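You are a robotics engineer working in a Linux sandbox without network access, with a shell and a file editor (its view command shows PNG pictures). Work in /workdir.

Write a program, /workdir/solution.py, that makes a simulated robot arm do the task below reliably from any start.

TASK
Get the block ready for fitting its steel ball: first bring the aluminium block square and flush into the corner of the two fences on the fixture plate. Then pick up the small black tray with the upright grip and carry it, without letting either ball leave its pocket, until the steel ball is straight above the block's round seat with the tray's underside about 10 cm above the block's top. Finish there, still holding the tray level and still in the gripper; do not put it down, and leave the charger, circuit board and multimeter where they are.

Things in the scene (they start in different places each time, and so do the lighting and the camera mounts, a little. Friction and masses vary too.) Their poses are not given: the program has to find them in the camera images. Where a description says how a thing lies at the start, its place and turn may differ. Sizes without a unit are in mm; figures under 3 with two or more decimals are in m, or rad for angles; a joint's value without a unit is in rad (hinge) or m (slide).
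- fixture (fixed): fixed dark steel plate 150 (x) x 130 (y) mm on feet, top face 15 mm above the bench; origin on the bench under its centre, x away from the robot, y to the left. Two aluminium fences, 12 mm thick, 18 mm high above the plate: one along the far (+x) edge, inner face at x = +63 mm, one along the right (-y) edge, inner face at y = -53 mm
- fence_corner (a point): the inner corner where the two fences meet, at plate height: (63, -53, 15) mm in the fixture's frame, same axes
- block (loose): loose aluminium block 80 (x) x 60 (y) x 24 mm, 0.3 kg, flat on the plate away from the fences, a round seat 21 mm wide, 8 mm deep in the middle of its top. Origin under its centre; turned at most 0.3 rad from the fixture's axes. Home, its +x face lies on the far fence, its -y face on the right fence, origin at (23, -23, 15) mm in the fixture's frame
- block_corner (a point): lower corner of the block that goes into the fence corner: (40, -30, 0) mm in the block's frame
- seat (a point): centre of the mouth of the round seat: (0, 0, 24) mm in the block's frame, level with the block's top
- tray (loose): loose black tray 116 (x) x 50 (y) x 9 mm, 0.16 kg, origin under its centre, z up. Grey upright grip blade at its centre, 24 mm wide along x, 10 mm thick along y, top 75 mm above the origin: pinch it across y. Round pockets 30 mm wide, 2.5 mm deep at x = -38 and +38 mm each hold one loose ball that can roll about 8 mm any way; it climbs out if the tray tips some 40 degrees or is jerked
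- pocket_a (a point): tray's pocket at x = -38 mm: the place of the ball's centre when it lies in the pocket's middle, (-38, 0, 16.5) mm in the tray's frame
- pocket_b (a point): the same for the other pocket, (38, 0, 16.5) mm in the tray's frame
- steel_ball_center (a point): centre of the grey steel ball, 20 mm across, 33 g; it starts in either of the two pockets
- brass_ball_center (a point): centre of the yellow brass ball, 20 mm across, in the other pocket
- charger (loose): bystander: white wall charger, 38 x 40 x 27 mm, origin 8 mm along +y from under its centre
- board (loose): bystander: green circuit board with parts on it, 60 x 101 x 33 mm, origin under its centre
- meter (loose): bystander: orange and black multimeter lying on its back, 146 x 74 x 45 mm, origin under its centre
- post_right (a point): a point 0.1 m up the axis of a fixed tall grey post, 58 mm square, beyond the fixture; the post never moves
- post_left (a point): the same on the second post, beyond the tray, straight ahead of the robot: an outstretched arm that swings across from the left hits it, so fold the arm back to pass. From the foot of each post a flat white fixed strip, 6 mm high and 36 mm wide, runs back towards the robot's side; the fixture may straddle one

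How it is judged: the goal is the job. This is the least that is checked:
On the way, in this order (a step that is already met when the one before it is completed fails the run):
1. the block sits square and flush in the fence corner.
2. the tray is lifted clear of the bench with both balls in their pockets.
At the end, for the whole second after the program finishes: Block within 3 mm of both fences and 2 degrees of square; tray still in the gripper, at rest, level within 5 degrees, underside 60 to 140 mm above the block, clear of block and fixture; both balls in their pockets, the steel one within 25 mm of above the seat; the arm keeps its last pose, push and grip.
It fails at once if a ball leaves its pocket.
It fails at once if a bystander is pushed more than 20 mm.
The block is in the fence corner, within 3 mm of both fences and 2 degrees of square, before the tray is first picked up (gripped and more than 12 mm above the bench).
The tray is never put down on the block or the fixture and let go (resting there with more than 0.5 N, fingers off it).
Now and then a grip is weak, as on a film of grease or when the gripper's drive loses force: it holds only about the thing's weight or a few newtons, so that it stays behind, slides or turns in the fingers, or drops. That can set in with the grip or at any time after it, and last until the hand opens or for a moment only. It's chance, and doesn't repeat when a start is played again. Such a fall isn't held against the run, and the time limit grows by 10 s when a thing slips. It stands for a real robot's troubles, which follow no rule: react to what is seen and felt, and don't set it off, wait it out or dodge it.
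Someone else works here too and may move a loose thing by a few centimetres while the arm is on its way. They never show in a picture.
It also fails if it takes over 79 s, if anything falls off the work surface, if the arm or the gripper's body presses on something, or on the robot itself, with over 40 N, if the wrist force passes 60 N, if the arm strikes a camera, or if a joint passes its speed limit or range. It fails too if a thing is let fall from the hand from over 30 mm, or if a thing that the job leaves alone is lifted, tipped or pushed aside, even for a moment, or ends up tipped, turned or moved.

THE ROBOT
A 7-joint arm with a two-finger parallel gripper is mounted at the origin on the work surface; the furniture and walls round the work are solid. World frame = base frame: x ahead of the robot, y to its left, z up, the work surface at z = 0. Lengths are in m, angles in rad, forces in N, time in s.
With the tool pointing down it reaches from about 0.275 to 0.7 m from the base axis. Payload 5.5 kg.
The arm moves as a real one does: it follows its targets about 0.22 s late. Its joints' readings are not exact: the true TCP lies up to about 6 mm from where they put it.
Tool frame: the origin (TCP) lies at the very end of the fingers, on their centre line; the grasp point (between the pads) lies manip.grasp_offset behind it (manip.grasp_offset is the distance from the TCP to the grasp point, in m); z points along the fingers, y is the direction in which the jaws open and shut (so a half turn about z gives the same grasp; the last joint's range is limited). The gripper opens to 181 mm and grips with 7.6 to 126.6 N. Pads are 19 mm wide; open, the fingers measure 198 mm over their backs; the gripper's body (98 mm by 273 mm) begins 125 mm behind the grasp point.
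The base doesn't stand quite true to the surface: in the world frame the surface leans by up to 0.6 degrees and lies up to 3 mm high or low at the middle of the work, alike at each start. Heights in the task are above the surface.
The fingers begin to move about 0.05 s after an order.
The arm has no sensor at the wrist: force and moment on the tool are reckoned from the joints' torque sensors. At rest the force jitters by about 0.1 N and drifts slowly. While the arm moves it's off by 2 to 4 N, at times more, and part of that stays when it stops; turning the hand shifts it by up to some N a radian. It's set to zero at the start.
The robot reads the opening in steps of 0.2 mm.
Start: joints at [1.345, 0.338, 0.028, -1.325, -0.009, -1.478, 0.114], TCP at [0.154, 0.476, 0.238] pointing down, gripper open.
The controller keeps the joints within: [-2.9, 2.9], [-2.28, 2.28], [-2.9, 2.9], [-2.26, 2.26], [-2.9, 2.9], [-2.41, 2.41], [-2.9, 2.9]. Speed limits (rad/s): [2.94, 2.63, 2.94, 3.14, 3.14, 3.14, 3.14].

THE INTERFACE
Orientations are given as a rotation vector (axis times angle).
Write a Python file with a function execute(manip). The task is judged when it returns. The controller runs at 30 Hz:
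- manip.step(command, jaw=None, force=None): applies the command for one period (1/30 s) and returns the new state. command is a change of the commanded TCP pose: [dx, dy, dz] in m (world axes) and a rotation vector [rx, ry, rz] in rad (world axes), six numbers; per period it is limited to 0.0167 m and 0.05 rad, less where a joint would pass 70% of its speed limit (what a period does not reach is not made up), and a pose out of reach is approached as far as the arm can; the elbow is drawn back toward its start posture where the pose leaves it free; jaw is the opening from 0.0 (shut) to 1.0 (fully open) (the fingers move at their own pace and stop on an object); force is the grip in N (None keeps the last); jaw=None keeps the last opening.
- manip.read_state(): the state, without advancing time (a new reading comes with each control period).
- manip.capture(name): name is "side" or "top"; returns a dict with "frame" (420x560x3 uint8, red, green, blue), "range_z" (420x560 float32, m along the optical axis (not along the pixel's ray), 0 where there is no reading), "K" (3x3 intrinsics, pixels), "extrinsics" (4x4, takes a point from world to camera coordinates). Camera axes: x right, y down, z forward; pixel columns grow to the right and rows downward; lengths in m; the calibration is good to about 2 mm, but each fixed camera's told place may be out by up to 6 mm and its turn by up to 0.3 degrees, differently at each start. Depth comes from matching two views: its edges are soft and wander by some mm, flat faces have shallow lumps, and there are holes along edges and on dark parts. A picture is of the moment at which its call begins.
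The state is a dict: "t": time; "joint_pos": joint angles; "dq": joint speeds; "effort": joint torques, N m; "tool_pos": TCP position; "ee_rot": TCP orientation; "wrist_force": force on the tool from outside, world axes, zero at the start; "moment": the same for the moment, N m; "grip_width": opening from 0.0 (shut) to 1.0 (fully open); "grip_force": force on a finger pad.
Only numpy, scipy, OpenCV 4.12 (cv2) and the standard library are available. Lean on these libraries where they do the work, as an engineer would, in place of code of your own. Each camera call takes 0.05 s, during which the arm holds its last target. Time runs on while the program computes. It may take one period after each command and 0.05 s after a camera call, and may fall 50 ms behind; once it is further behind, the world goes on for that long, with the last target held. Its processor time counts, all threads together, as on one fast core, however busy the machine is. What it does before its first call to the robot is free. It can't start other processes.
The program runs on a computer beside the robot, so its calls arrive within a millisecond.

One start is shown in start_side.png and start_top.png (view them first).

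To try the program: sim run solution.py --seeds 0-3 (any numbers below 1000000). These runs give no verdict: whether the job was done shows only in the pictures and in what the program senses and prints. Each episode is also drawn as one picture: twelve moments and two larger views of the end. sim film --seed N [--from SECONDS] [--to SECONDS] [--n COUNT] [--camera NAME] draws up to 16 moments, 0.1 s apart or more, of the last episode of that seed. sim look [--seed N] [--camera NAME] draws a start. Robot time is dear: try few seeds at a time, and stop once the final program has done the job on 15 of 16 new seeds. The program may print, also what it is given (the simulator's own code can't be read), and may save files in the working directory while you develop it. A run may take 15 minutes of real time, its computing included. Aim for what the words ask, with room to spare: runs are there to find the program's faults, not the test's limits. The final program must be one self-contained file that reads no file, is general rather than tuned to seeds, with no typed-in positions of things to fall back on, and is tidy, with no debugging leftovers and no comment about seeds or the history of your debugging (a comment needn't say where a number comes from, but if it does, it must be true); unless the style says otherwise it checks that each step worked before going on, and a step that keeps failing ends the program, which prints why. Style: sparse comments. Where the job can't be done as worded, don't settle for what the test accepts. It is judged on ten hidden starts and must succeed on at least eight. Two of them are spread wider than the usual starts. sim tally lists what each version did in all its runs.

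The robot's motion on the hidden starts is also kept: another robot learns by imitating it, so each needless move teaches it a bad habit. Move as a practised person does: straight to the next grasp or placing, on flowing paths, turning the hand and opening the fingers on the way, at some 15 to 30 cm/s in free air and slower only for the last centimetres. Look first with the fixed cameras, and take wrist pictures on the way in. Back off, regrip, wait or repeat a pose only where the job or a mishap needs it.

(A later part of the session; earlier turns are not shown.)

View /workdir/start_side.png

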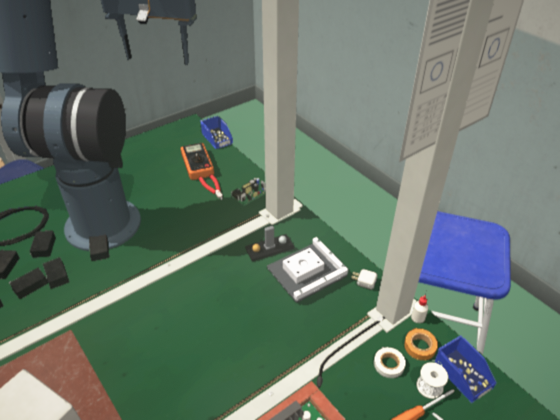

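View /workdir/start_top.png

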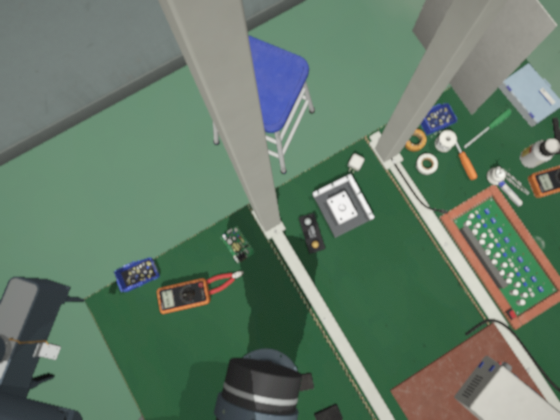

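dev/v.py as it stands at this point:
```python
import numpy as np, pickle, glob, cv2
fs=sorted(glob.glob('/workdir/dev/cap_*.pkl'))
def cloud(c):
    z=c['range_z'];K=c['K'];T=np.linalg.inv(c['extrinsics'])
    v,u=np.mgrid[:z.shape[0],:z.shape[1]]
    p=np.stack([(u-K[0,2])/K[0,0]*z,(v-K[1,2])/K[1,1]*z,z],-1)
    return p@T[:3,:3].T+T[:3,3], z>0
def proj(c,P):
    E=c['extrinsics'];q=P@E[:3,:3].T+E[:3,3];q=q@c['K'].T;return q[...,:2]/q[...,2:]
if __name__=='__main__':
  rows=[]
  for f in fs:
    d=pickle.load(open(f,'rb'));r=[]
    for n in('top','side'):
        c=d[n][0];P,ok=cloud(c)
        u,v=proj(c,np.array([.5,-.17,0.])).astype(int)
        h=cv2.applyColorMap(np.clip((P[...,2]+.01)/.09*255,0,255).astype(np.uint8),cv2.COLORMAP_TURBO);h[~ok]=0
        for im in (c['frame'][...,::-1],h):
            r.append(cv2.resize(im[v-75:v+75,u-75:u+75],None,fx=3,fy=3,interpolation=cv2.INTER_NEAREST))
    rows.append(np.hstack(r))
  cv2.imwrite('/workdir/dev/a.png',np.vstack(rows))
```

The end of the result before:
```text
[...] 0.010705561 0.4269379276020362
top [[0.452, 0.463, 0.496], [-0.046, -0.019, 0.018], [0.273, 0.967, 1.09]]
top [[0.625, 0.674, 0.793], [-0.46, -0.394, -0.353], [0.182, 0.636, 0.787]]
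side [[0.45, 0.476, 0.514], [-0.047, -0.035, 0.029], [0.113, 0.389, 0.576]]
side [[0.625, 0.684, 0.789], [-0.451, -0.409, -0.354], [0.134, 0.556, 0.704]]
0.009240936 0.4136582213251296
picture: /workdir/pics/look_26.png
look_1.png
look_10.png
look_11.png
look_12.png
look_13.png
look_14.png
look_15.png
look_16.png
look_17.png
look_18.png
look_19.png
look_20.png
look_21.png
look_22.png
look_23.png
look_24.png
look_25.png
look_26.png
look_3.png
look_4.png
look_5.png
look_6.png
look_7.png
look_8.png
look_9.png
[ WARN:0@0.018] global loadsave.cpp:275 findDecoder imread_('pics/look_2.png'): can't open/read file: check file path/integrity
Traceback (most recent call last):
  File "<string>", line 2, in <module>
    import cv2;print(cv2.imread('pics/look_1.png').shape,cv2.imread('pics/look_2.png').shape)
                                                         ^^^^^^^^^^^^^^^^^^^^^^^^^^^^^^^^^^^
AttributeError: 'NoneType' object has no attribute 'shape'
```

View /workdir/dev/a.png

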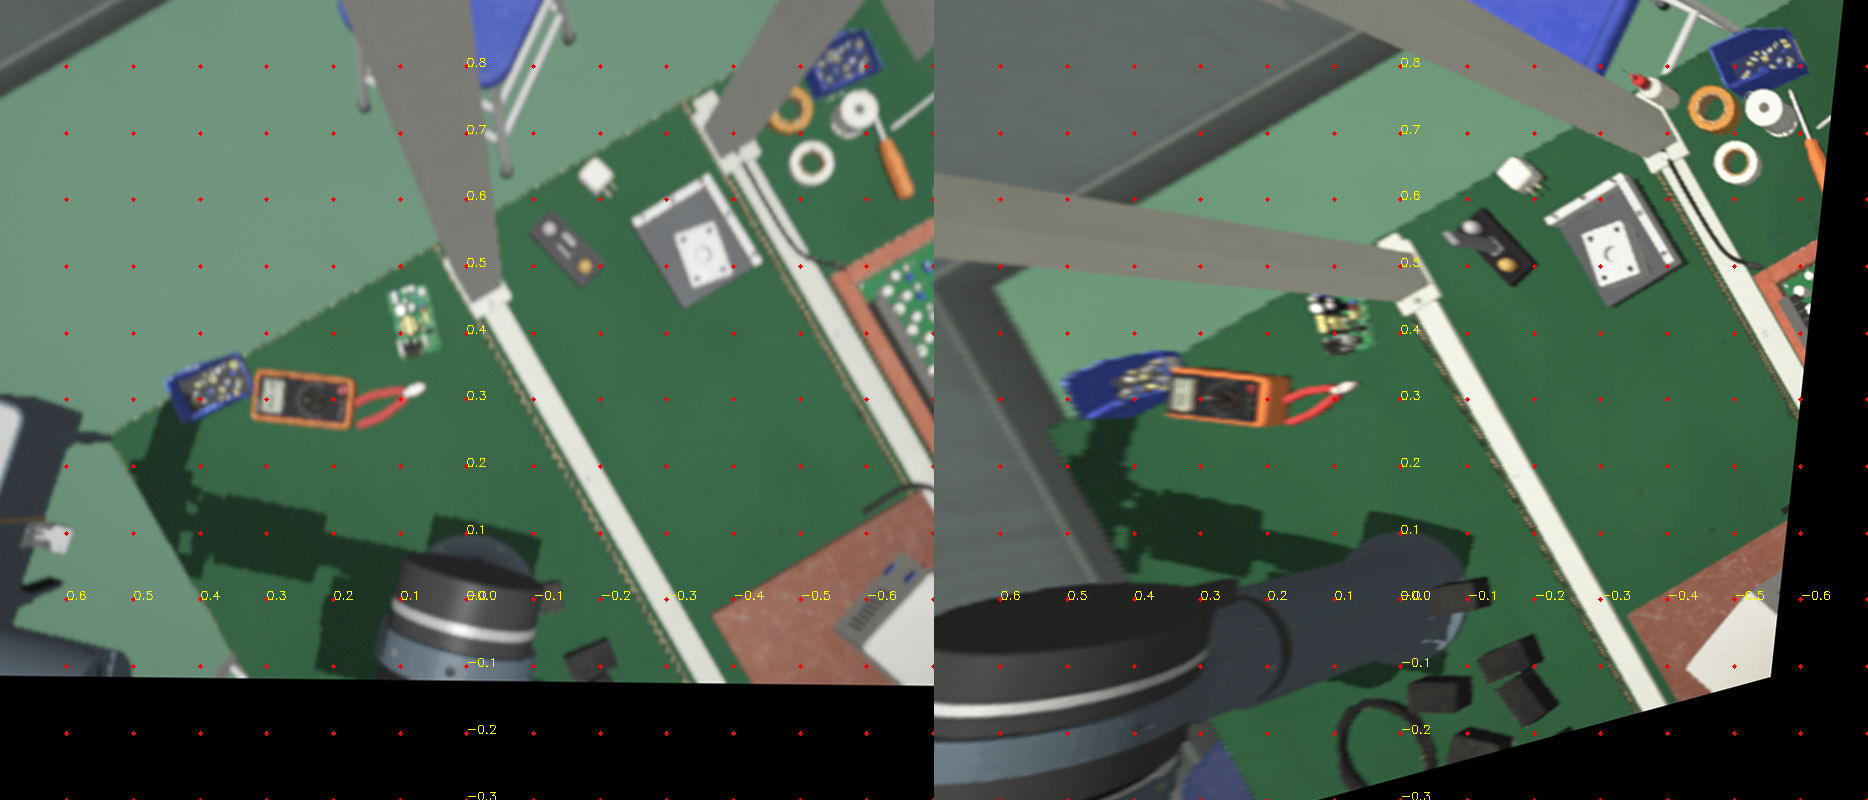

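```bash
cd /workdir; python3 -c "
import cv2,numpy as np
ims=[cv2.imread('pics/look_%d.png'%i) for i in range(3,27)];print(ims[0].shape)
s=ims[0].shape[1]/560
c=[cv2.resize(i[int(110*s):int(290*s),int(230*s):int(430*s)],(320,288),interpolation=cv2.INTER_CUBIC) for i in ims]
cv2.imwrite('dev/a.png',np.vstack([np.hstack(c[k:k+6]) for k in range(0,24,6)]))"
```

View /workdir/dev/a.png

```text
(420, 560, 3)
```

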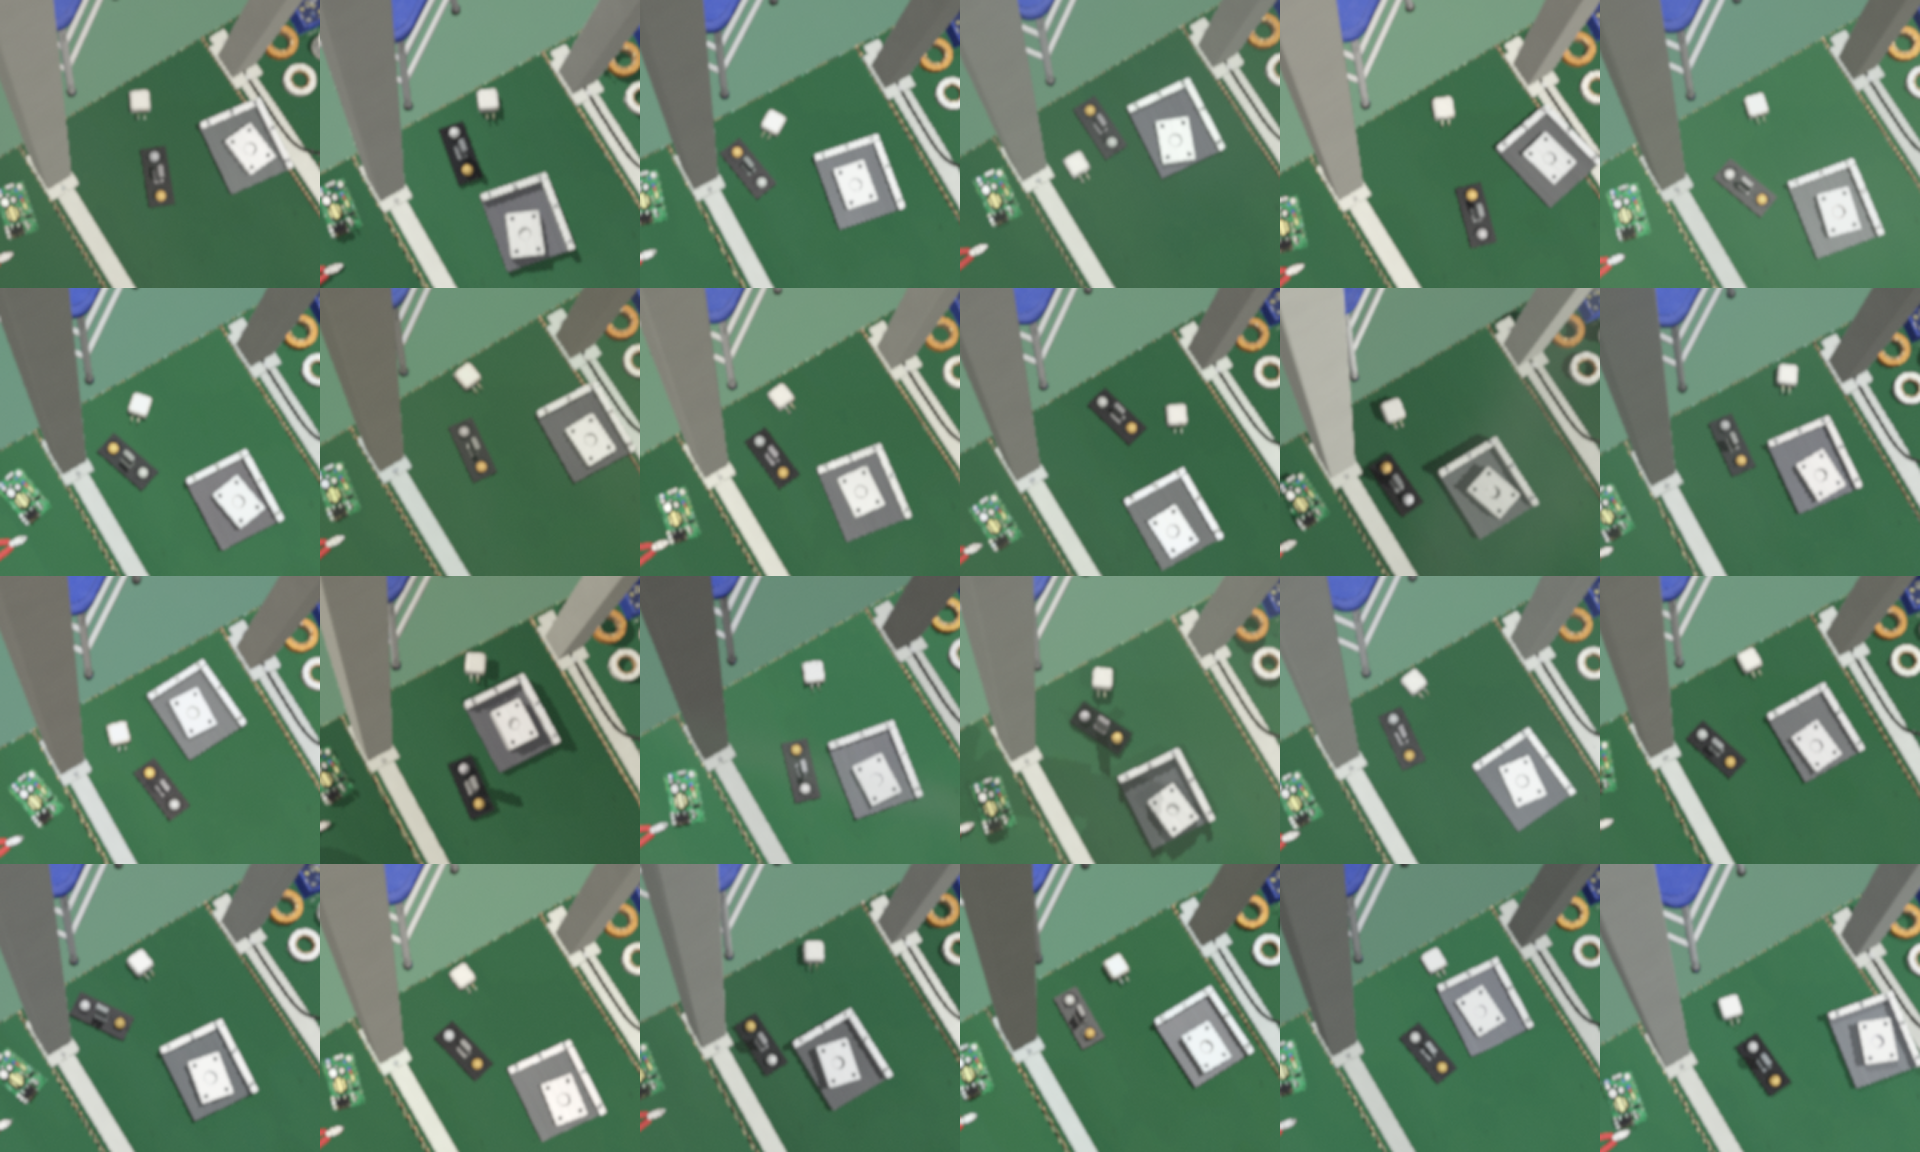

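```bash
cd /workdir/dev; cat > v3.py <<'E'
from v import *
from scipy.spatial.transform import Rotation as R
d=pickle.load(open(fs[2],'rb'));s=d['state'];Rt=R.from_rotvec(s['ee_rot']).as_matrix()
def plot(P,C,a,b,lim,sz=600):
    im=np.full((sz,sz,3),255,np.uint8);k=sz/(lim[1]-lim[0])
    for g in np.arange(-1,1.5,.1):
        x=int((g-lim[0])*k);y=int(sz-(g-lim[2])*k)
        cv2.line(im,(x,0),(x,sz),(200,200,200));cv2.line(im,(0,y),(sz,y),(200,200,200))
        cv2.putText(im,'%.1f'%g,(x,12),0,.4,0);cv2.putText(im,'%.1f'%g,(0,y),0,.4,0)
    for p,c in zip(P,C): cv2.circle(im,(int((p[a]-lim[0])*k),int(sz-(p[b]-lim[2])*k)),1,tuple(map(int,c)),-1)
    return im
Ps=[];Cs=[]
for n,c in (('top',(0,0,255)),('side',(255,0,0))):
    P,ok=cloud(d[n][0]);P=P[ok&(P[...,2]>.08)];Ps.append(P);Cs.append(np.tile(c,(len(P),1)))
P=np.vstack(Ps);C=np.vstack(Cs)
Q=(P-s['tool_pos'])@Rt*[1,1,-1];m=(abs(Q[:,1])<.25)&(Q[:,0]<.3)&(Q[:,0]>-.7)&(Q[:,2]<.7)
r1=[plot(Q[m],C[m],0,2,(-.65,.25,-.25)),plot(Q[m&(Q[:,0]>-.15)],C[m&(Q[:,0]>-.15)],1,2,(-.25,.25,-.05))]
r1.append(cv2.resize(d['side'][0]['frame'][:120,90:210,::-1],(600,600),interpolation=cv2.INTER_CUBIC))
r2=[plot(P[::2],C[::2],0,1,(-.3,1.1,-.8)),plot(P[::2],C[::2],0,2,(-.3,1.1,0)),plot(P[::2],C[::2],1,2,(-.8,.6,0))]
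cv2.imwrite('a.png',np.vstack([np.hstack(r1),np.hstack(r2)]))
E
python3 v3.py
```

View /workdir/dev/a.png

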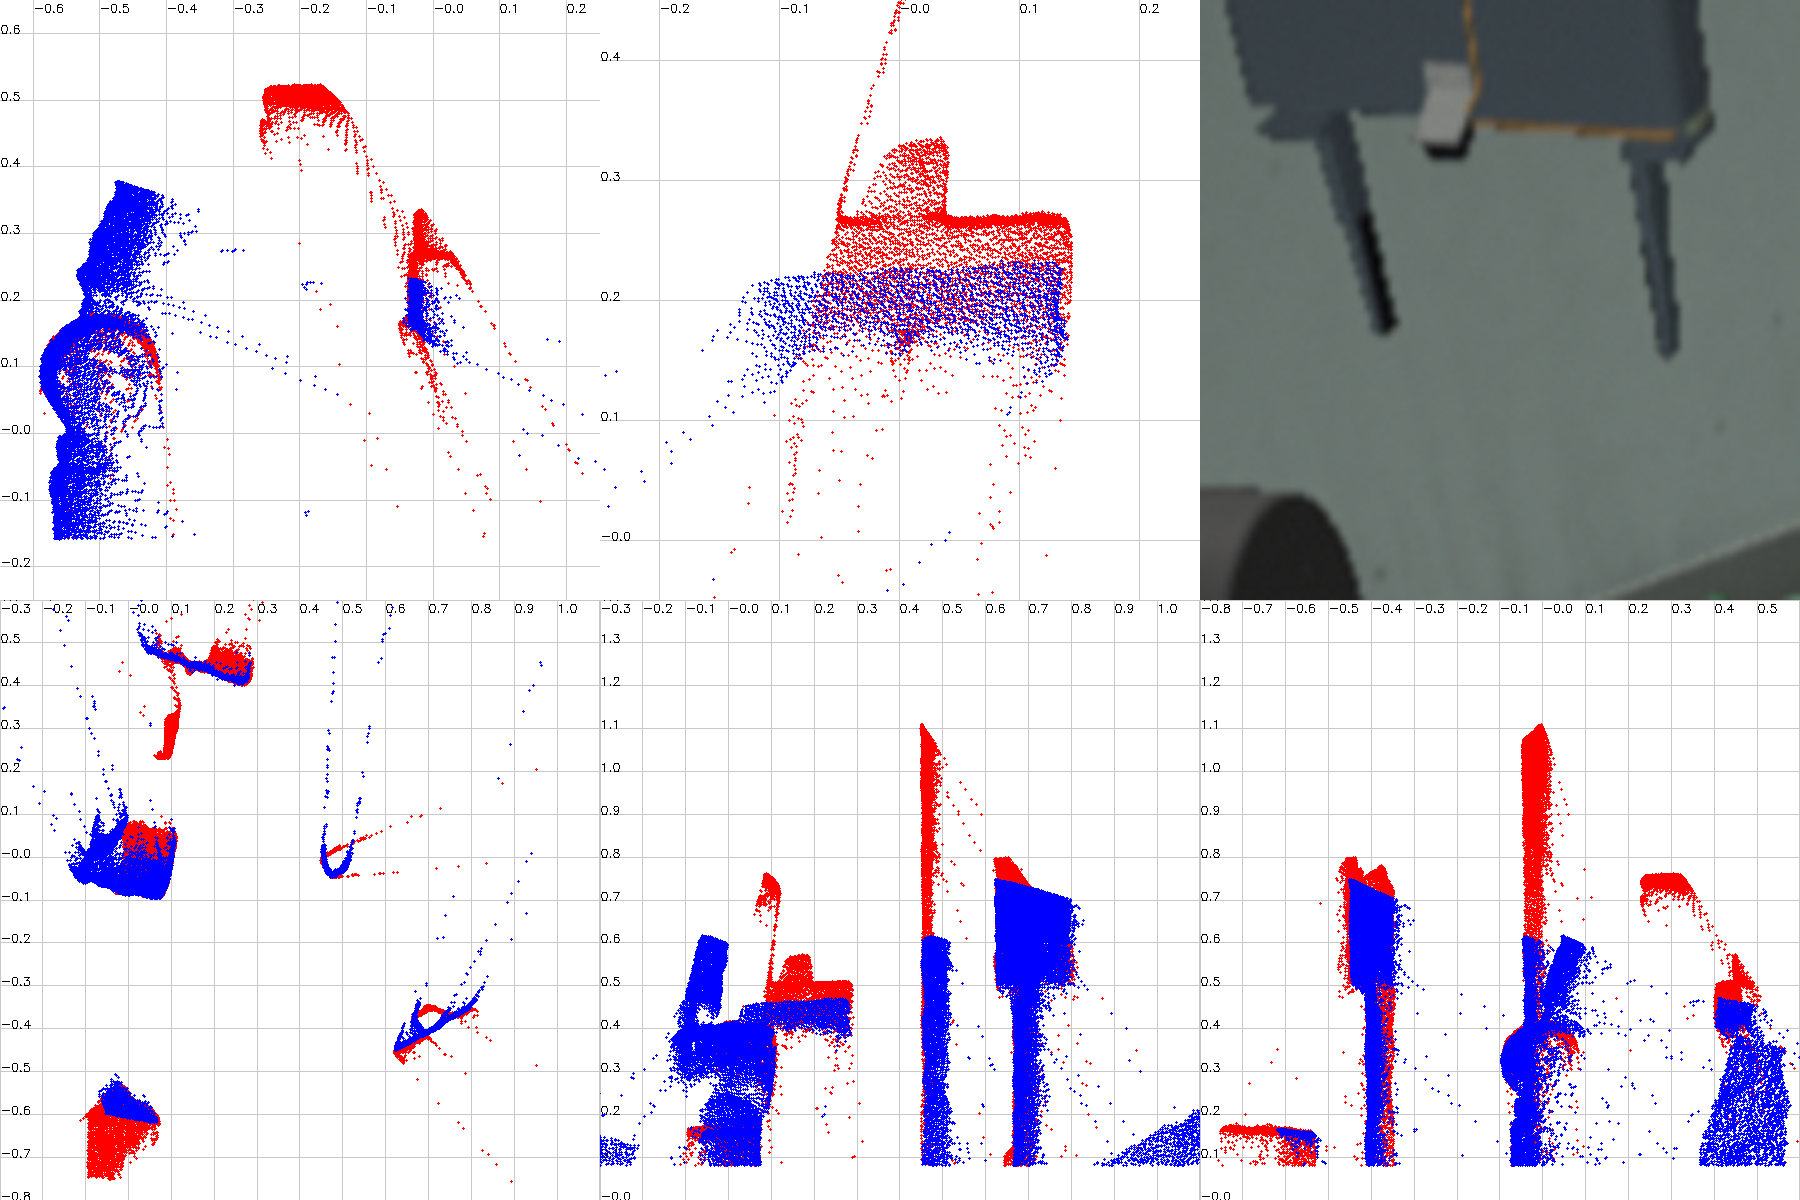

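```bash
cd /workdir; cat > dev/ex.py <<'E'
import numpy as np, pickle
from scipy.spatial.transform import Rotation as R
def execute(m):
    s=m.read_state();p=s['tool_pos'].copy();r=R.from_rotvec(s['ee_rot']);log=[];caps=[]
    def ori(yaw,tilt): return R.from_euler('ZYX',[yaw,-tilt,np.pi])
    def run(f,T,jaw=None):
        nonlocal p,r
        n=int(T*30)
        for i in range(1,n+1):
            u=i/n;u=u**3*(10-15*u+6*u*u);P,Q=f(u)
            s=m.step(np.r_[P-p,(Q*r.inv()).as_rotvec()],jaw=jaw);p,r=P,Q;log.append((s,p,r.as_rotvec(),jaw))
    def go(P,Q,T,jaw=None):
        p0,r0=p,r;w=(Q*r0.inv()).as_rotvec();run(lambda u:(p0+u*(np.array(P)-p0),R.from_rotvec(u*w)*r0),T,jaw)
    def snap():
        go(p,r,.6);caps.append((m.read_state(),m.capture('top'),m.capture('side')))
    a0=np.arctan2(p[1],p[0])
    def f(u):
        a=a0+u*(-.55-a0);rad=np.interp(u,[0,.35,.8,1],[.5,.31,.31,.36])
        return np.array([rad*np.cos(a),rad*np.sin(a),.238-.06*u]),ori(a,0)
    run(f,4.5,.3)
    go([.5,-.3,.09],ori(-.45,0),1.5);snap()
    go([.54,-.3,.09],ori(-.45,.35),1.5,0.);snap()
    go([.53,-.2,.12],ori(.5,.5),2,.25);snap()
    go([.42,-.3,.12],ori(1.,.2),2,.6);snap()
    pickle.dump((log,caps),open('/workdir/dev/ex.pkl','wb'))
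E
sim run dev/ex.py --seeds 0; ls -t pics | head -3
```

```text
seed 0: ran (15.6 s)
  peaks (forces smoothed over 0.04 s; joint_speed as a share of its limit): {'wrist_N': 1.48, 'joint_speed': 0.42}
seed 0 drawn, picture: /workdir/pics/film_5_0.png
1 run
film_5_0.png
look_26.png
look_25.png
```

View /workdir/pics/film_5_0.png

```bash
cd /workdir/dev; cat > k.py <<'E'
from v import *
from scipy.spatial.transform import Rotation as R
from scipy.optimize import least_squares
np.set_printoptions(precision=4,suppress=True,linewidth=160)
log,caps=pickle.load(open('ex.pkl','rb'))
q=np.array([l[0]['joint_pos'] for l in log]);P=np.array([l[0]['tool_pos'] for l in log]);C=np.array([l[1] for l in log])
Rt=R.from_rotvec([l[0]['ee_rot'] for l in log])
import itertools
best=[]
for sg in itertools.product([1,-1],repeat=4):
    s=np.array([1,1,sg[0],-1,sg[1],sg[2],sg[3]]);Rs=[];r=R.identity(len(q))
    for i,a in enumerate('zyzyzyz'): r=r*R.from_euler(a,s[i]*q[:,i]);Rs.append(r)
    e=(r.inv()*Rt);best.append(((e*e.mean().inv()).magnitude().max(),s,e.mean().as_rotvec(),Rs))
b=min(best,key=lambda x:x[0]);print(b[:3]);Rs=b[3]
A=np.concatenate([np.tile(np.eye(3)[:,2:],(len(q),1,1)),Rs[0].as_matrix()[:,:,:1],Rs[1].as_matrix()[:,:,[0,2]],Rs[3].as_matrix()[:,:,[0,2]],Rs[5].as_matrix()[:,:,[0,2]]],2)
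x=np.linalg.lstsq(A.reshape(-1,A.shape[2]),P.ravel(),rcond=None)[0];print(x,abs(A@x-P).max())
for i in range(0,len(log),8):
    s=log[i][0];print('%.2f'%s['t'],q[i].round(2),(P[i]-C[i])*1000,s['wrist_force'].round(1),'%.3f'%s['grip_width'])
rows=[]
for s,t,sd in caps:
    r=[]
    for c in (t,sd):
        u,v=proj(c,s['tool_pos']);im=cv2.resize(cv2.getRectSubPix(c['frame'][...,::-1].copy(),(150,150),(u,v-25)),None,fx=3,fy=3,interpolation=cv2.INTER_CUBIC);cv2.circle(im,(225,300),2,(0,0,255),-1);r.append(im)
    rows.append(np.vstack(r))
cv2.imwrite('a.png',np.hstack(rows))
E
python3 k.py
```

View /workdir/dev/a.png

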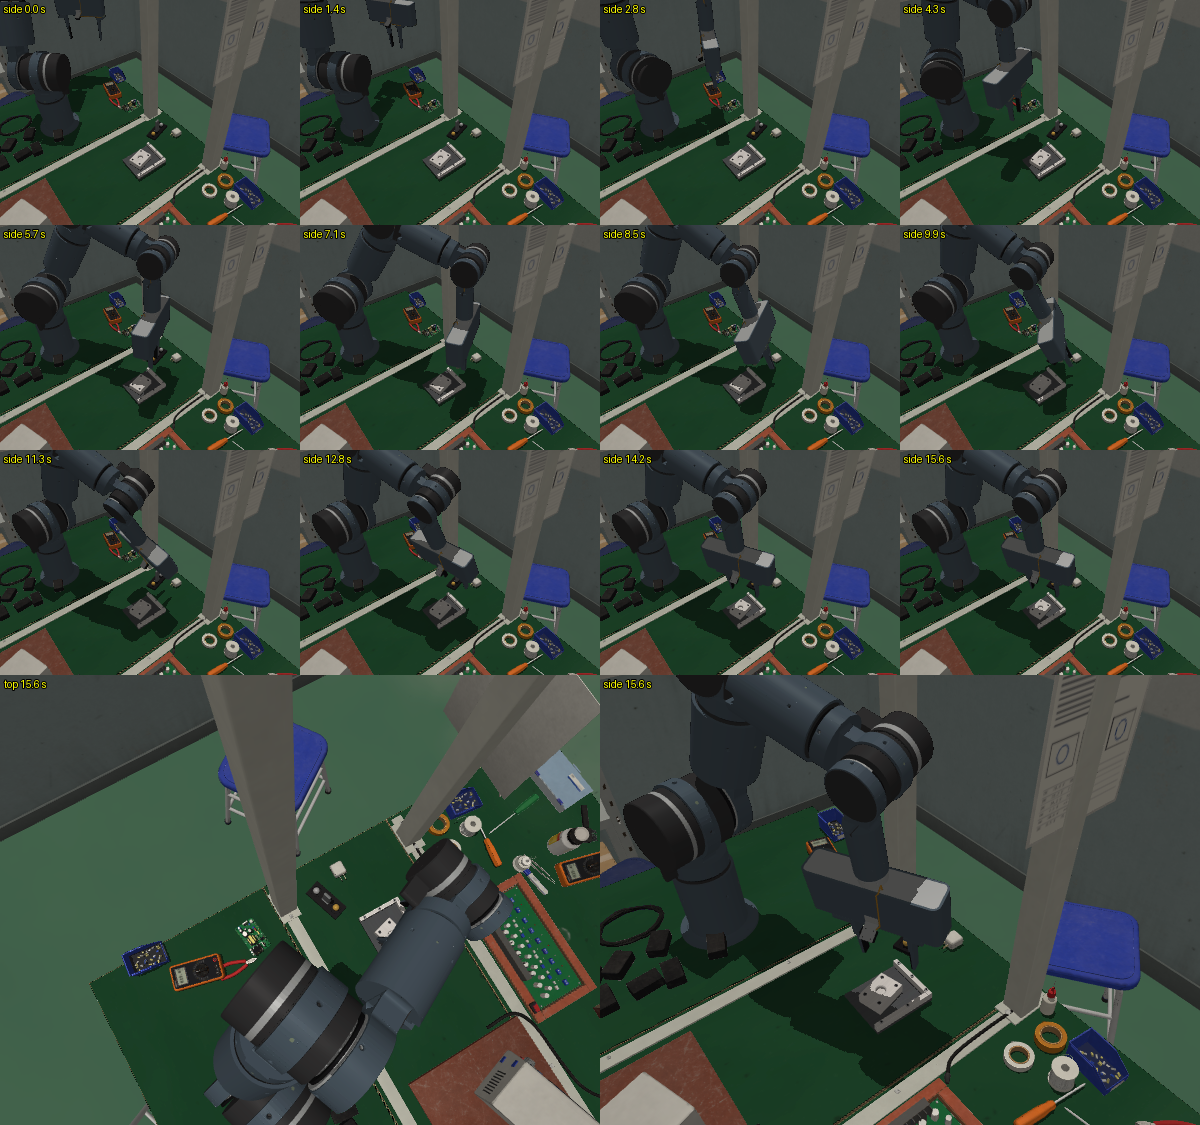

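```text
(np.float64(1.2305387195192908e-15), array([ 1,  1,  1, -1,  1, -1,  1]), array([ 0.    , -0.    ,  3.1416]))
[ 0.0926 -0.1348 -0.0187  0.5034 -0.0709  0.3703 -0.0749  0.3673] 0.061117634143393634
0.03 [ 1.34  0.34  0.03 -1.33 -0.01 -1.48  0.11] [-0.0923 -0.2645  0.0513] [0.1 0.  0. ] 1.000
0.30 [ 1.34  0.34  0.03 -1.33 -0.01 -1.48  0.11] [-1.9329  1.8578  0.2111] [-0.  -0.1 -0. ] 0.750
0.57 [ 1.34  0.33  0.02 -1.33 -0.01 -1.47  0.11] [-8.7767 11.1752  1.6798] [-1.   0.6 -1.3] 0.429
0.83 [ 1.33  0.32  0.   -1.36 -0.   -1.46  0.11] [-14.9987  20.9694   2.0412] [-1.1  1.9  1.3] 0.301
1.10 [ 1.3   0.28 -0.04 -1.42  0.01 -1.44  0.1 ] [-20.299   34.7271   2.9157] [-0.2  0.8 -1. ] 0.300
1.37 [ 1.25  0.23 -0.1  -1.5   0.02 -1.41  0.1 ] [-19.7511  49.1061   3.9981] [ 0.3  1.9 -1.5] 0.300
1.63 [ 1.2   0.16 -0.17 -1.6   0.03 -1.38  0.1 ] [-11.3756  60.6146   4.9755] [ 3.  -0.2 -0.3] 0.300
1.90 [ 1.16  0.06 -0.25 -1.72  0.02 -1.36  0.14] [-1.7334 64.9269  5.3416] [ 3.8 -1.6 -0.8] 0.300
2.17 [ 1.1  -0.01 -0.33 -1.81  0.   -1.34  0.19] [-21.6819  48.2381   7.1901] [ 3.5 -1.1 -0.8] 0.300
2.43 [ 0.98 -0.   -0.41 -1.82  0.   -1.32  0.19] [-14.3052  49.2943   7.8138] [ 4.4 -2.3  0.3] 0.300
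2.70 [ 0.85  0.02 -0.48 -1.82  0.01 -1.3   0.19] [-4.2395 47.9634  7.3836] [ 4.8 -4.7 -2.1] 0.300
2.97 [ 0.72  0.04 -0.53 -1.82  0.02 -1.28  0.19] [ 4.0461 43.3688  6.8182] [ 6.2 -5.  -0.8] 0.300
3.23 [ 0.58  0.06 -0.58 -1.83  0.04 -1.26  0.17] [-5.0546 40.0804  5.037 ] [ 6.5 -7.4  0.4] 0.300
3.50 [ 0.41  0.13 -0.6  -1.8   0.08 -1.24  0.12] [-6.1216 33.73    2.1549] [ 4.8 -6.9 -0.5] 0.300
3.77 [ 0.27  0.17 -0.6  -1.77  0.1  -1.24  0.08] [-4.8643 22.5997  1.4368] [  5.4 -10.   -0.6] 0.300
4.03 [ 0.16  0.2  -0.58 -1.75  0.12 -1.23  0.06] [-5.7475 11.6016  0.8329] [ 4.6 -8.1 -0.5] 0.300
4.30 [ 0.1   0.21 -0.55 -1.74  0.12 -1.23  0.06] [-1.8484  5.0959  0.7178] [  6.2 -10.   -1.9] 0.300
4.57 [ 0.06  0.21 -0.52 -1.74  0.11 -1.23  0.06] [-0.0408  2.0191 -0.5739] [  4.8 -10.4  -1. ] 0.300
4.83 [ 0.03  0.2  -0.48 -1.74  0.1  -1.23  0.07] [-11.0084   7.707    6.8151] [ 4.  -9.8 -1.4] 0.300
5.10 [-0.05  0.25 -0.43 -1.7   0.11 -1.21  0.03] [-38.1649  20.3318  19.8096] [ 2.6 -9.5 -0. ] 0.300
5.37 [-0.16  0.38 -0.35 -1.59  0.13 -1.19 -0.03] [-51.6111  27.3593  25.7849] [ 3.6 -9.1  1. ] 0.300
5.63 [-0.27  0.53 -0.26 -1.44  0.13 -1.19 -0.06] [-39.2508  21.856   19.7745] [ 4.3 -9.2 -1.1] 0.300
5.90 [-0.34  0.63 -0.18 -1.31  0.11 -1.2  -0.07] [-13.204    8.1045   6.3847] [  5.  -11.4  -0.5] 0.300
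6.17 [-0.37  0.66 -0.14 -1.27  0.09 -1.21 -0.06] [-1.0445  0.9031  1.0983] [ 5.3 -8.1 -1.7] 0.300
6.43 [-0.38  0.66 -0.12 -1.27  0.08 -1.21 -0.05] [ 0.6092  0.3229 -0.1875] [ 5.5 -8.7 -1. ] 0.300
6.80 [-0.39  0.65 -0.1  -1.28  0.06 -1.21 -0.04] [ 1.5398 -0.2036  1.3137] [ 4.  -7.9 -1.4] 0.273
7.07 [-0.4   0.64 -0.09 -1.29  0.06 -1.2  -0.04] [-3.5911  0.5888  0.1581] [ 4.  -8.8 -1.1] 0.012
7.33 [-0.39  0.61 -0.09 -1.36  0.06 -1.13 -0.04] [-8.3704 -0.9678 -0.3287] [  4.4 -10.7  -1.2] 0.003
7.60 [-0.37  0.55 -0.11 -1.48  0.06 -0.97 -0.04] [-9.8959 -1.1648  0.0011] [ 6.3 -8.8 -0.3] 0.003
7.87 [-0.33  0.49 -0.13 -1.61  0.08 -0.79 -0.04] [-7.2699 -0.5045  0.5428] [ 5.7 -9.2  1.9] 0.003
8.13 [-0.31  0.45 -0.15 -1.69  0.09 -0.67 -0.04] [-2.5625  0.0832  0.735 ] [ 4.9 -8.8  2. ] 0.003
8.40 [-0.3   0.45 -0.15 -1.72  0.1  -0.63 -0.04] [-0.2171 -0.1534  0.4385] [ 3.4 -9.8  3.3] 0.003
8.67 [-0.3   0.45 -0.15 -1.72  0.1  -0.63 -0.04] [-0.069  -0.0401  0.3385] [ 3.8 -9.9  3.1] 0.003
9.03 [-0.3   0.44 -0.15 -1.72  0.1  -0.63 -0.04] [-0.3165 -0.1995  0.5874] [  3.9 -10.1   3.1] 0.060
9.30 [-0.31  0.44 -0.14 -1.73  0.1  -0.63 -0.05] [ 0.9185 -3.4763 -1.2137] [ 4.8 -9.8  3.5] 0.248
9.57 [-0.35  0.41 -0.1  -1.75  0.12 -0.62 -0.16] [  0.6865 -12.781   -3.5583] [ 4.5 -9.7  1.7] 0.251
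9.83 [-0.46  0.36 -0.02 -1.79  0.2  -0.62 -0.4 ] [  3.1065 -20.1133  -4.522 ] [ 7.  -8.1  3. ] 0.251
10.10 [-0.6   0.32  0.09 -1.81  0.31 -0.67 -0.74] [  2.6925 -22.3207  -4.8537] [ 6.  -5.3  4.6] 0.251
10.37 [-0.71  0.31  0.16 -1.81  0.41 -0.75 -1.06] [ -3.0824 -15.9811  -8.048 ] [ 3.4 -4.9  2.8] 0.251
10.63 [-0.77  0.31  0.2  -1.79  0.47 -0.83 -1.27] [-2.3001 -9.7502 -2.0599] [ 4.8 -4.8  3.2] 0.251
10.90 [-0.79  0.33  0.2  -1.77  0.49 -0.87 -1.37] [-2.0082 -1.8528  0.0069] [ 3.3 -2.7  3. ] 0.251
11.17 [-0.78  0.34  0.19 -1.75  0.5  -0.89 -1.39] [-0.2335 -0.4572  0.2878] [ 2.8 -3.4  1.2] 0.251
11.43 [-0.77  0.34  0.17 -1.74  0.51 -0.89 -1.4 ] [0.0702 0.1925 0.422 ] [ 2.6 -2.9  1.1] 0.251
11.80 [-0.76  0.34  0.16 -1.74  0.51 -0.9  -1.41] [1.0729 1.247  0.4065] [ 2.9 -2.9  1.3] 0.381
12.07 [-0.75  0.35  0.15 -1.73  0.51 -0.91 -1.42] [8.4417 8.1844 1.1791] [ 4.8 -2.5  1.1] 0.596
12.33 [-0.75  0.36  0.14 -1.69  0.47 -0.95 -1.44] [16.7319 16.8352  0.6669] [ 3.2 -0.6  3.9] 0.600
12.60 [-0.77  0.38  0.14 -1.64  0.4  -1.03 -1.49] [21.8462 20.521   0.402 ] [ 4.  -0.6  2.4] 0.600
12.87 [-0.78  0.41  0.14 -1.57  0.31 -1.11 -1.56] [21.1788 19.3077  0.193 ] [ 2.5 -1.9  2.1] 0.600
13.13 [-0.79  0.43  0.14 -1.53  0.23 -1.18 -1.64] [14.609  13.1432  0.0873] [ 1.7 -1.   1.4] 0.600
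13.40 [-0.79  0.44  0.14 -1.5   0.17 -1.22 -1.69] [6.4987 5.9376 0.3214] [-0.6  0.5  1.2] 0.600
13.67 [-0.79  0.45  0.14 -1.49  0.15 -1.23 -1.71] [1.468  1.0612 0.4198] [ 1.4 -0.6  0.4] 0.600
13.93 [-0.78  0.45  0.13 -1.49  0.15 -1.23 -1.72] [0.5361 0.3969 0.4573] [ 0.8 -0.1  0.7] 0.600
14.20 [-0.78  0.45  0.12 -1.48  0.15 -1.23 -1.72] [-0.3607 -0.4445  0.3805] [0.6 0.7 1. ] 0.600
```

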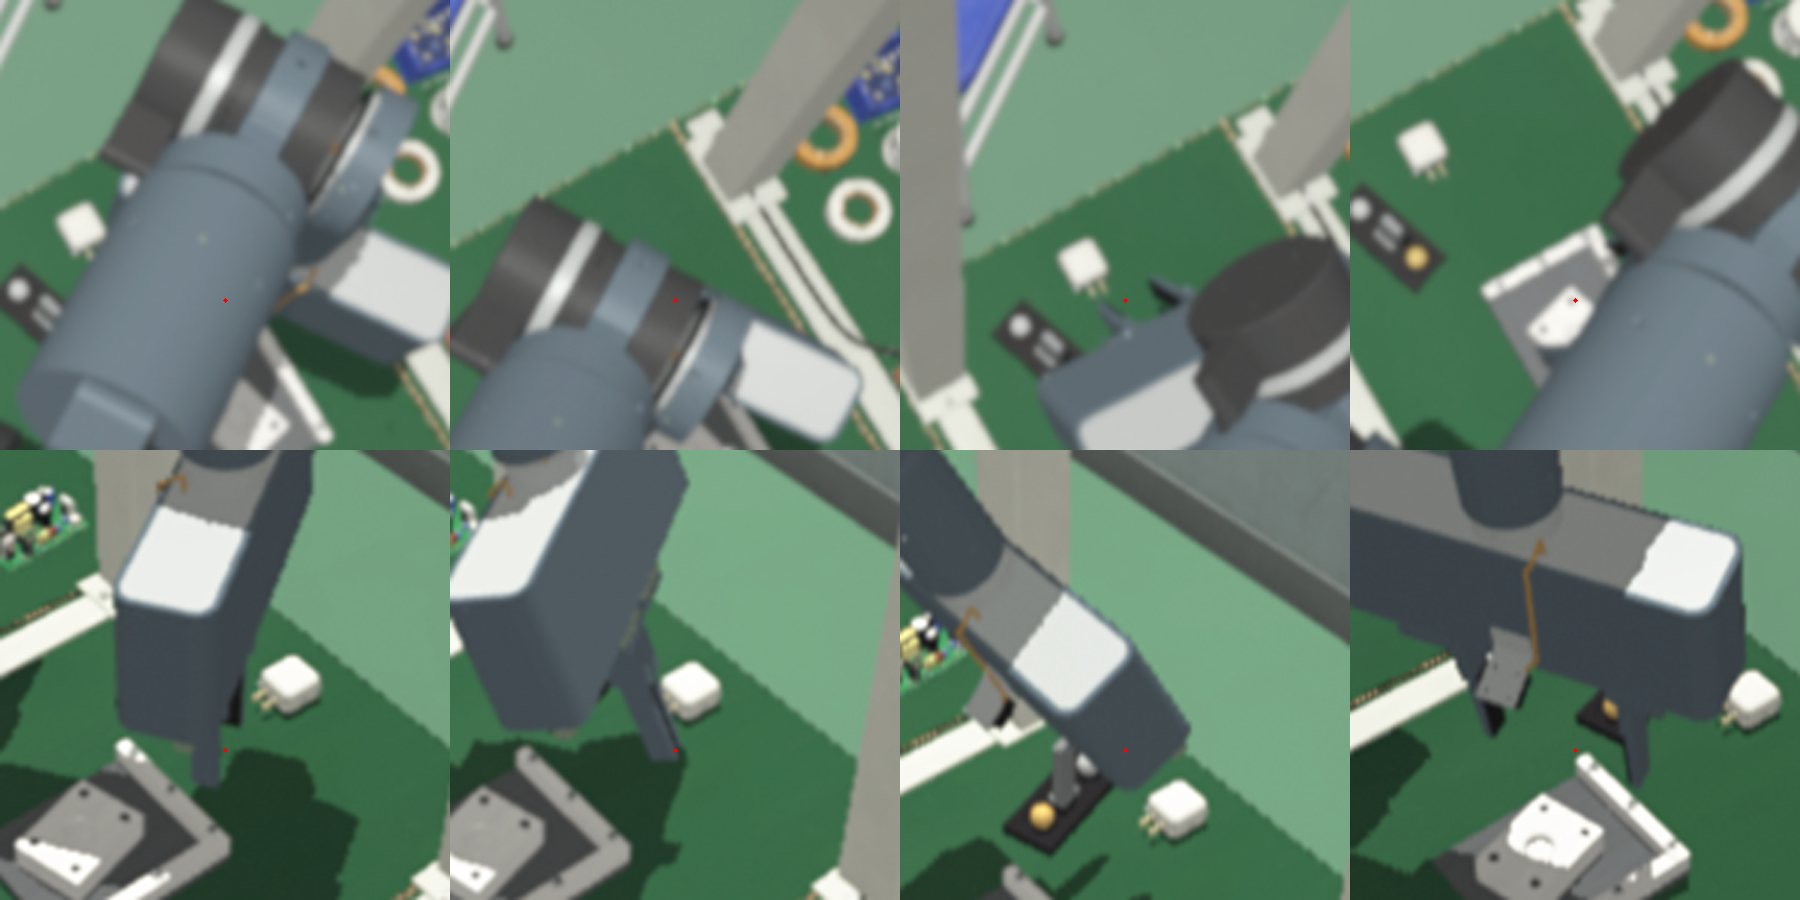

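```bash
cd /workdir/dev; cat > k2.py <<'E'
from v import *
from scipy.spatial.transform import Rotation as R
np.set_printoptions(precision=4,suppress=True,linewidth=160)
log,caps=pickle.load(open('ex.pkl','rb'))
q=np.array([l[0]['joint_pos'] for l in log]);P=np.array([l[0]['tool_pos'] for l in log])
s=np.array([1,1,1,-1,1,-1,1])
def rots(q):
    Rs=[];r=R.identity(len(q))
    for i,a in enumerate('zyzyzyz'): r=r*R.from_euler(a,s[i]*q[:,i]);Rs.append(r.as_matrix())
    return Rs
Rs=rots(q)
cols=[(0,[2,1,0]),(1,[0,2]),(2,[0,1]),(3,[0,2]),(4,[0,1]),(5,[0,2]),(6,[0,1])]
A=np.concatenate([Rs[i][:,:,c] for i,c in cols],2)
x=np.linalg.lstsq(A.reshape(-1,A.shape[2]),P.ravel(),rcond=None)[0];print(abs(A@x-P).max())
off=np.zeros((7,3));k=0
for i,c in cols: off[i,c]=x[k:k+len(c)];k+=len(c)
print(off)
def plot(P,C,a,b,lim,sz=600):
    im=np.full((sz,sz,3),255,np.uint8);k=sz/(lim[1]-lim[0])
    for g in np.arange(-1,1.5,.05):
        x=int((g-lim[0])*k);y=int(sz-(g-lim[2])*k)
        cv2.line(im,(x,0),(x,sz),(200,200,200));cv2.line(im,(0,y),(sz,y),(200,200,200))
        cv2.putText(im,'%.2f'%g,(x,12),0,.35,0);cv2.putText(im,'%.2f'%g,(0,y),0,.35,0)
    for p,c in zip(P,C): cv2.circle(im,(int((p[a]-lim[0])*k),int(sz-(p[b]-lim[2])*k)),0,tuple(map(int,c)),-1)
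    return im
out=[]
for L in (4,2,6):
  Q=[];C=[]
  for st,t,sd in caps:
    r=[m[0] for m in rots(st['joint_pos'][None])];o=np.cumsum([r[i]@off[i] for i in range(7)],0)
    for c,col in ((t,(0,0,255)),(sd,(255,0,0))):
        P,ok=cloud(c);z=c['range_z'];ok&=(cv2.dilate(z,np.ones((3,3)))-cv2.erode(z,np.ones((3,3))))<.025;P=P[ok&(P[...,2]>.08)]
        P=P[(np.hypot(P[:,0]-.48,P[:,1]+.02)>.06)&(P[:,0]<.61)]
        p=(P-o[L])@r[L];p=p[(abs(p[:,:2])<.2).all(1)&(p[:,2]>-.45)&(p[:,2]<.15)];Q.append(p);C.append(np.tile(col,(len(p),1)))
  Q=np.vstack(Q);C=np.vstack(C)
  out.append(np.vstack([plot(Q,C,0,2,(-.3,.3,-.45)),plot(Q,C,1,2,(-.3,.3,-.45))]))
cv2.imwrite('a.png',np.hstack(out))
E
python3 k2.py
```

View /workdir/dev/a.png

```text
6.661338147750939e-16
[[-0.      0.0998  0.3215]
 [-0.      0.      0.4307]
 [-0.     -0.089   0.    ]
 [ 0.      0.      0.3527]
 [-0.     -0.0638  0.    ]
 [-0.      0.      0.4561]
 [-0.      0.      0.    ]]
```

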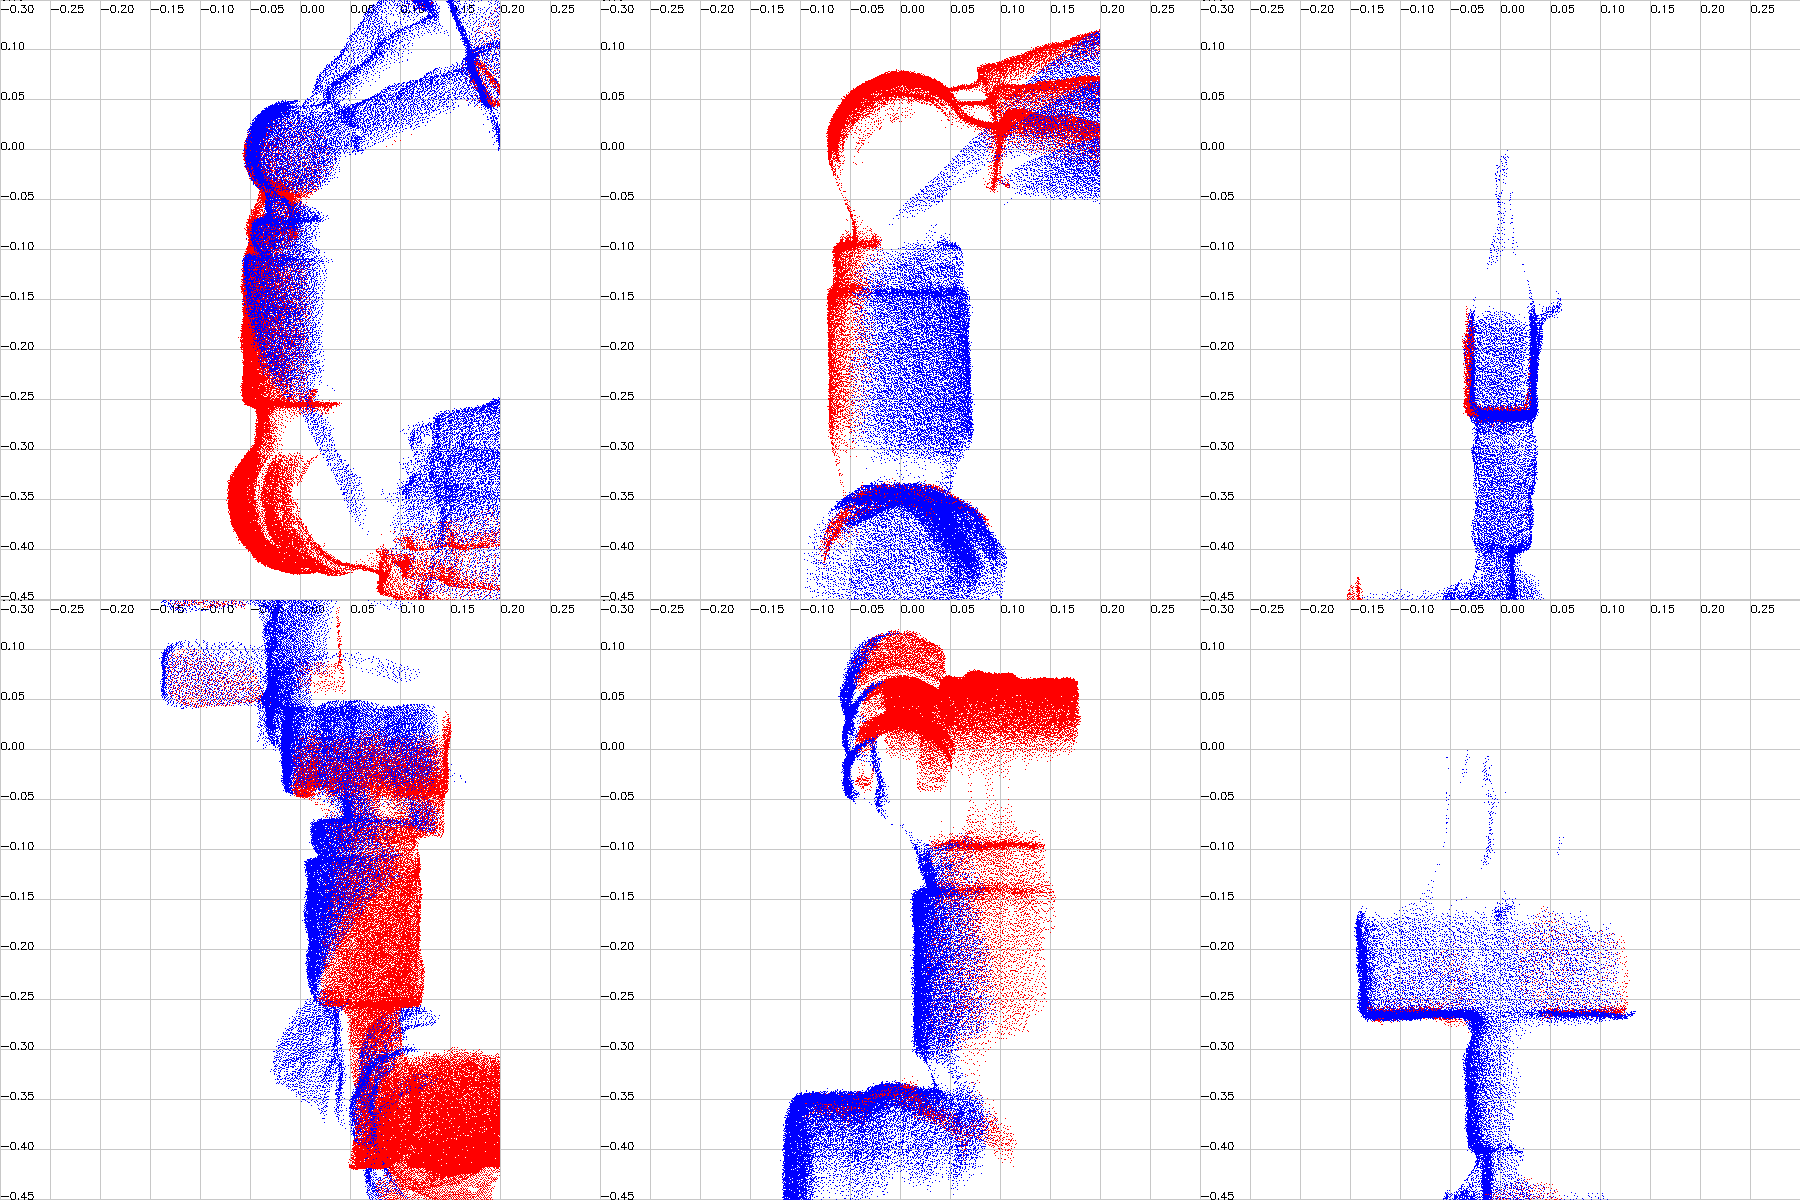

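```bash
cd /workdir/dev; cat > k3.py <<'E'
import numpy as np,pickle
from scipy.spatial.transform import Rotation as R
from scipy.optimize import least_squares
np.set_printoptions(precision=3,suppress=True,linewidth=160)
log,caps=pickle.load(open('ex.pkl','rb'))
q=np.array([l[0]['joint_pos'] for l in log]);t=np.array([l[0]['t'] for l in log]);P=np.array([l[0]['tool_pos'] for l in log]);C=np.array([l[1] for l in log])
s=np.array([1,1,1,-1,1,-1,1]);off=np.array([[0,.0998,.3215],[0,0,.4307],[0,-.089,0],[0,0,.3527],[0,-.0638,0],[0,0,.4561],[0,0,0]])
def jac(q):
    r=np.eye(3);p=np.zeros(3);ax=[];o=[]
    for i,a in enumerate('zyzyzyz'):
        r=r@R.from_euler(a,s[i]*q[i]).as_matrix();ax.append(s[i]*r[:,2 if a=='z' else 1]);o.append(p);p=p+r@off[i]
    ax=np.array(ax);return np.vstack([np.cross(ax,p-np.array(o)).T,ax.T])
N=np.array([np.linalg.svd(jac(x))[2][-1] for x in q]);N*=np.sign(N[:,2:3])
y=((q[6:]-q[:-6])*N[3:-3]).sum(1)/.2
A=N[3:-3]*(q[0]-q[3:-3]);x=np.linalg.lstsq(A,y,rcond=None)[0];print(x,np.std(y),np.std(y-A@x))
x=np.linalg.lstsq(A[:,2:3],y,rcond=None)[0];print(x,np.std(y-A[:,2:3]@x))
x=np.linalg.lstsq(A[:,[2,4]],y,rcond=None)[0];print(x,np.std(y-A[:,[2,4]]@x))
for i in range(0,len(y),15): print(t[i].round(1),y[i].round(3),A[i])
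# lag
D=np.diff(C,axis=0,prepend=C[:1]);V=np.diff(P,axis=0,prepend=P[:1]);n=14
m=[i for i in range(n,len(t)) if t[i]-t[i-n]<n/30+.01]
A=np.stack([D[np.array(m)-k].ravel() for k in range(n)],1)
from scipy.optimize import nnls
print(nnls(A,V[m].ravel())[0])
print(np.unique(np.diff(t).round(3)))
E
python3 k3.py; cd ..; mkdir -p dev/looks; for s in $(seq 10 109); do for c in top side; do f=$(sim look --seed $s --camera $c | awk '{print $2}'); mv $f dev/looks/${c}_$s.png; done; done; ls dev/looks | wc -l
```

```text
[-0.088 -0.11   0.494  0.962 -0.079  0.051 -0.083] 0.09273694516437704 0.013055356976405
[0.479] 0.03080041580252063
[ 0.482 -0.171] 0.029483245931059682
0.0 0.0 [-0. -0.  0.  0. -0.  0.  0.]
0.5 -0.001 [-0.003 -0.002  0.006 -0.002  0.    -0.     0.   ]
1.0 0.012 [-0.029 -0.012  0.052 -0.02   0.004 -0.001  0.002]
1.5 0.036 [-0.085 -0.036  0.144 -0.05   0.005 -0.     0.001]
2.0 0.078 [-0.166 -0.055  0.237 -0.066  0.001  0.002  0.001]
2.5 0.153 [-0.319 -0.055  0.334 -0.064  0.001  0.003 -0.001]
3.0 0.201 [-0.471 -0.058  0.41  -0.063  0.006  0.005 -0.005]
3.5 0.192 [-0.573 -0.049  0.438 -0.064  0.025  0.003  0.004]
4.0 0.199 [-0.645 -0.038  0.42  -0.063  0.035 -0.     0.013]
4.5 0.174 [-0.703 -0.035  0.377 -0.065  0.031 -0.001  0.011]
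5.0 0.149 [-0.731 -0.02   0.317 -0.063  0.035 -0.004  0.022]
5.5 0.114 [-0.651  0.047  0.192 -0.024  0.06  -0.017  0.055]
6.0 0.109 [-0.618  0.072  0.117  0.012  0.048 -0.017  0.056]
6.5 0.125 [-0.643  0.068  0.088  0.012  0.034 -0.015  0.049]
7.1 0.108 [-0.67   0.061  0.078  0.001  0.03  -0.017  0.047]
7.6 0.049 [-0.706  0.036  0.094 -0.049  0.037 -0.036  0.052]
8.1 -0.01 [-0.683  0.022  0.105 -0.082  0.051 -0.059  0.062]
8.6 0.003 [-0.677  0.021  0.106 -0.085  0.053 -0.062  0.063]
9.2 0.026 [-0.69   0.019  0.099 -0.087  0.052 -0.062  0.069]
9.7 -0.033 [-0.856  0.004  0.028 -0.102  0.085 -0.076  0.181]
10.2 -0.064 [-1.102 -0.004 -0.086 -0.105  0.118 -0.084  0.297]
10.7 -0.097 [-1.169 -0.002 -0.123 -0.095  0.122 -0.078  0.336]
11.2 -0.094 [-1.146  0.    -0.107 -0.09   0.132 -0.079  0.349]
11.8 -0.066 [-1.126  0.001 -0.088 -0.087  0.138 -0.079  0.353]
12.3 -0.044 [-1.107  0.005 -0.077 -0.075  0.125 -0.063  0.373]
12.8 -0.045 [-1.084  0.013 -0.077 -0.052  0.086 -0.034  0.423]
13.3 -0.019 [-1.064  0.018 -0.078 -0.039  0.053 -0.019  0.466]
13.8 -0.048 [-1.054  0.019 -0.074 -0.036  0.049 -0.017  0.475]
[0.    0.    0.005 0.113 0.126 0.186 0.13  0.141 0.094 0.089 0.051 0.036 0.    0.029]
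[0.033 0.133]
200
```

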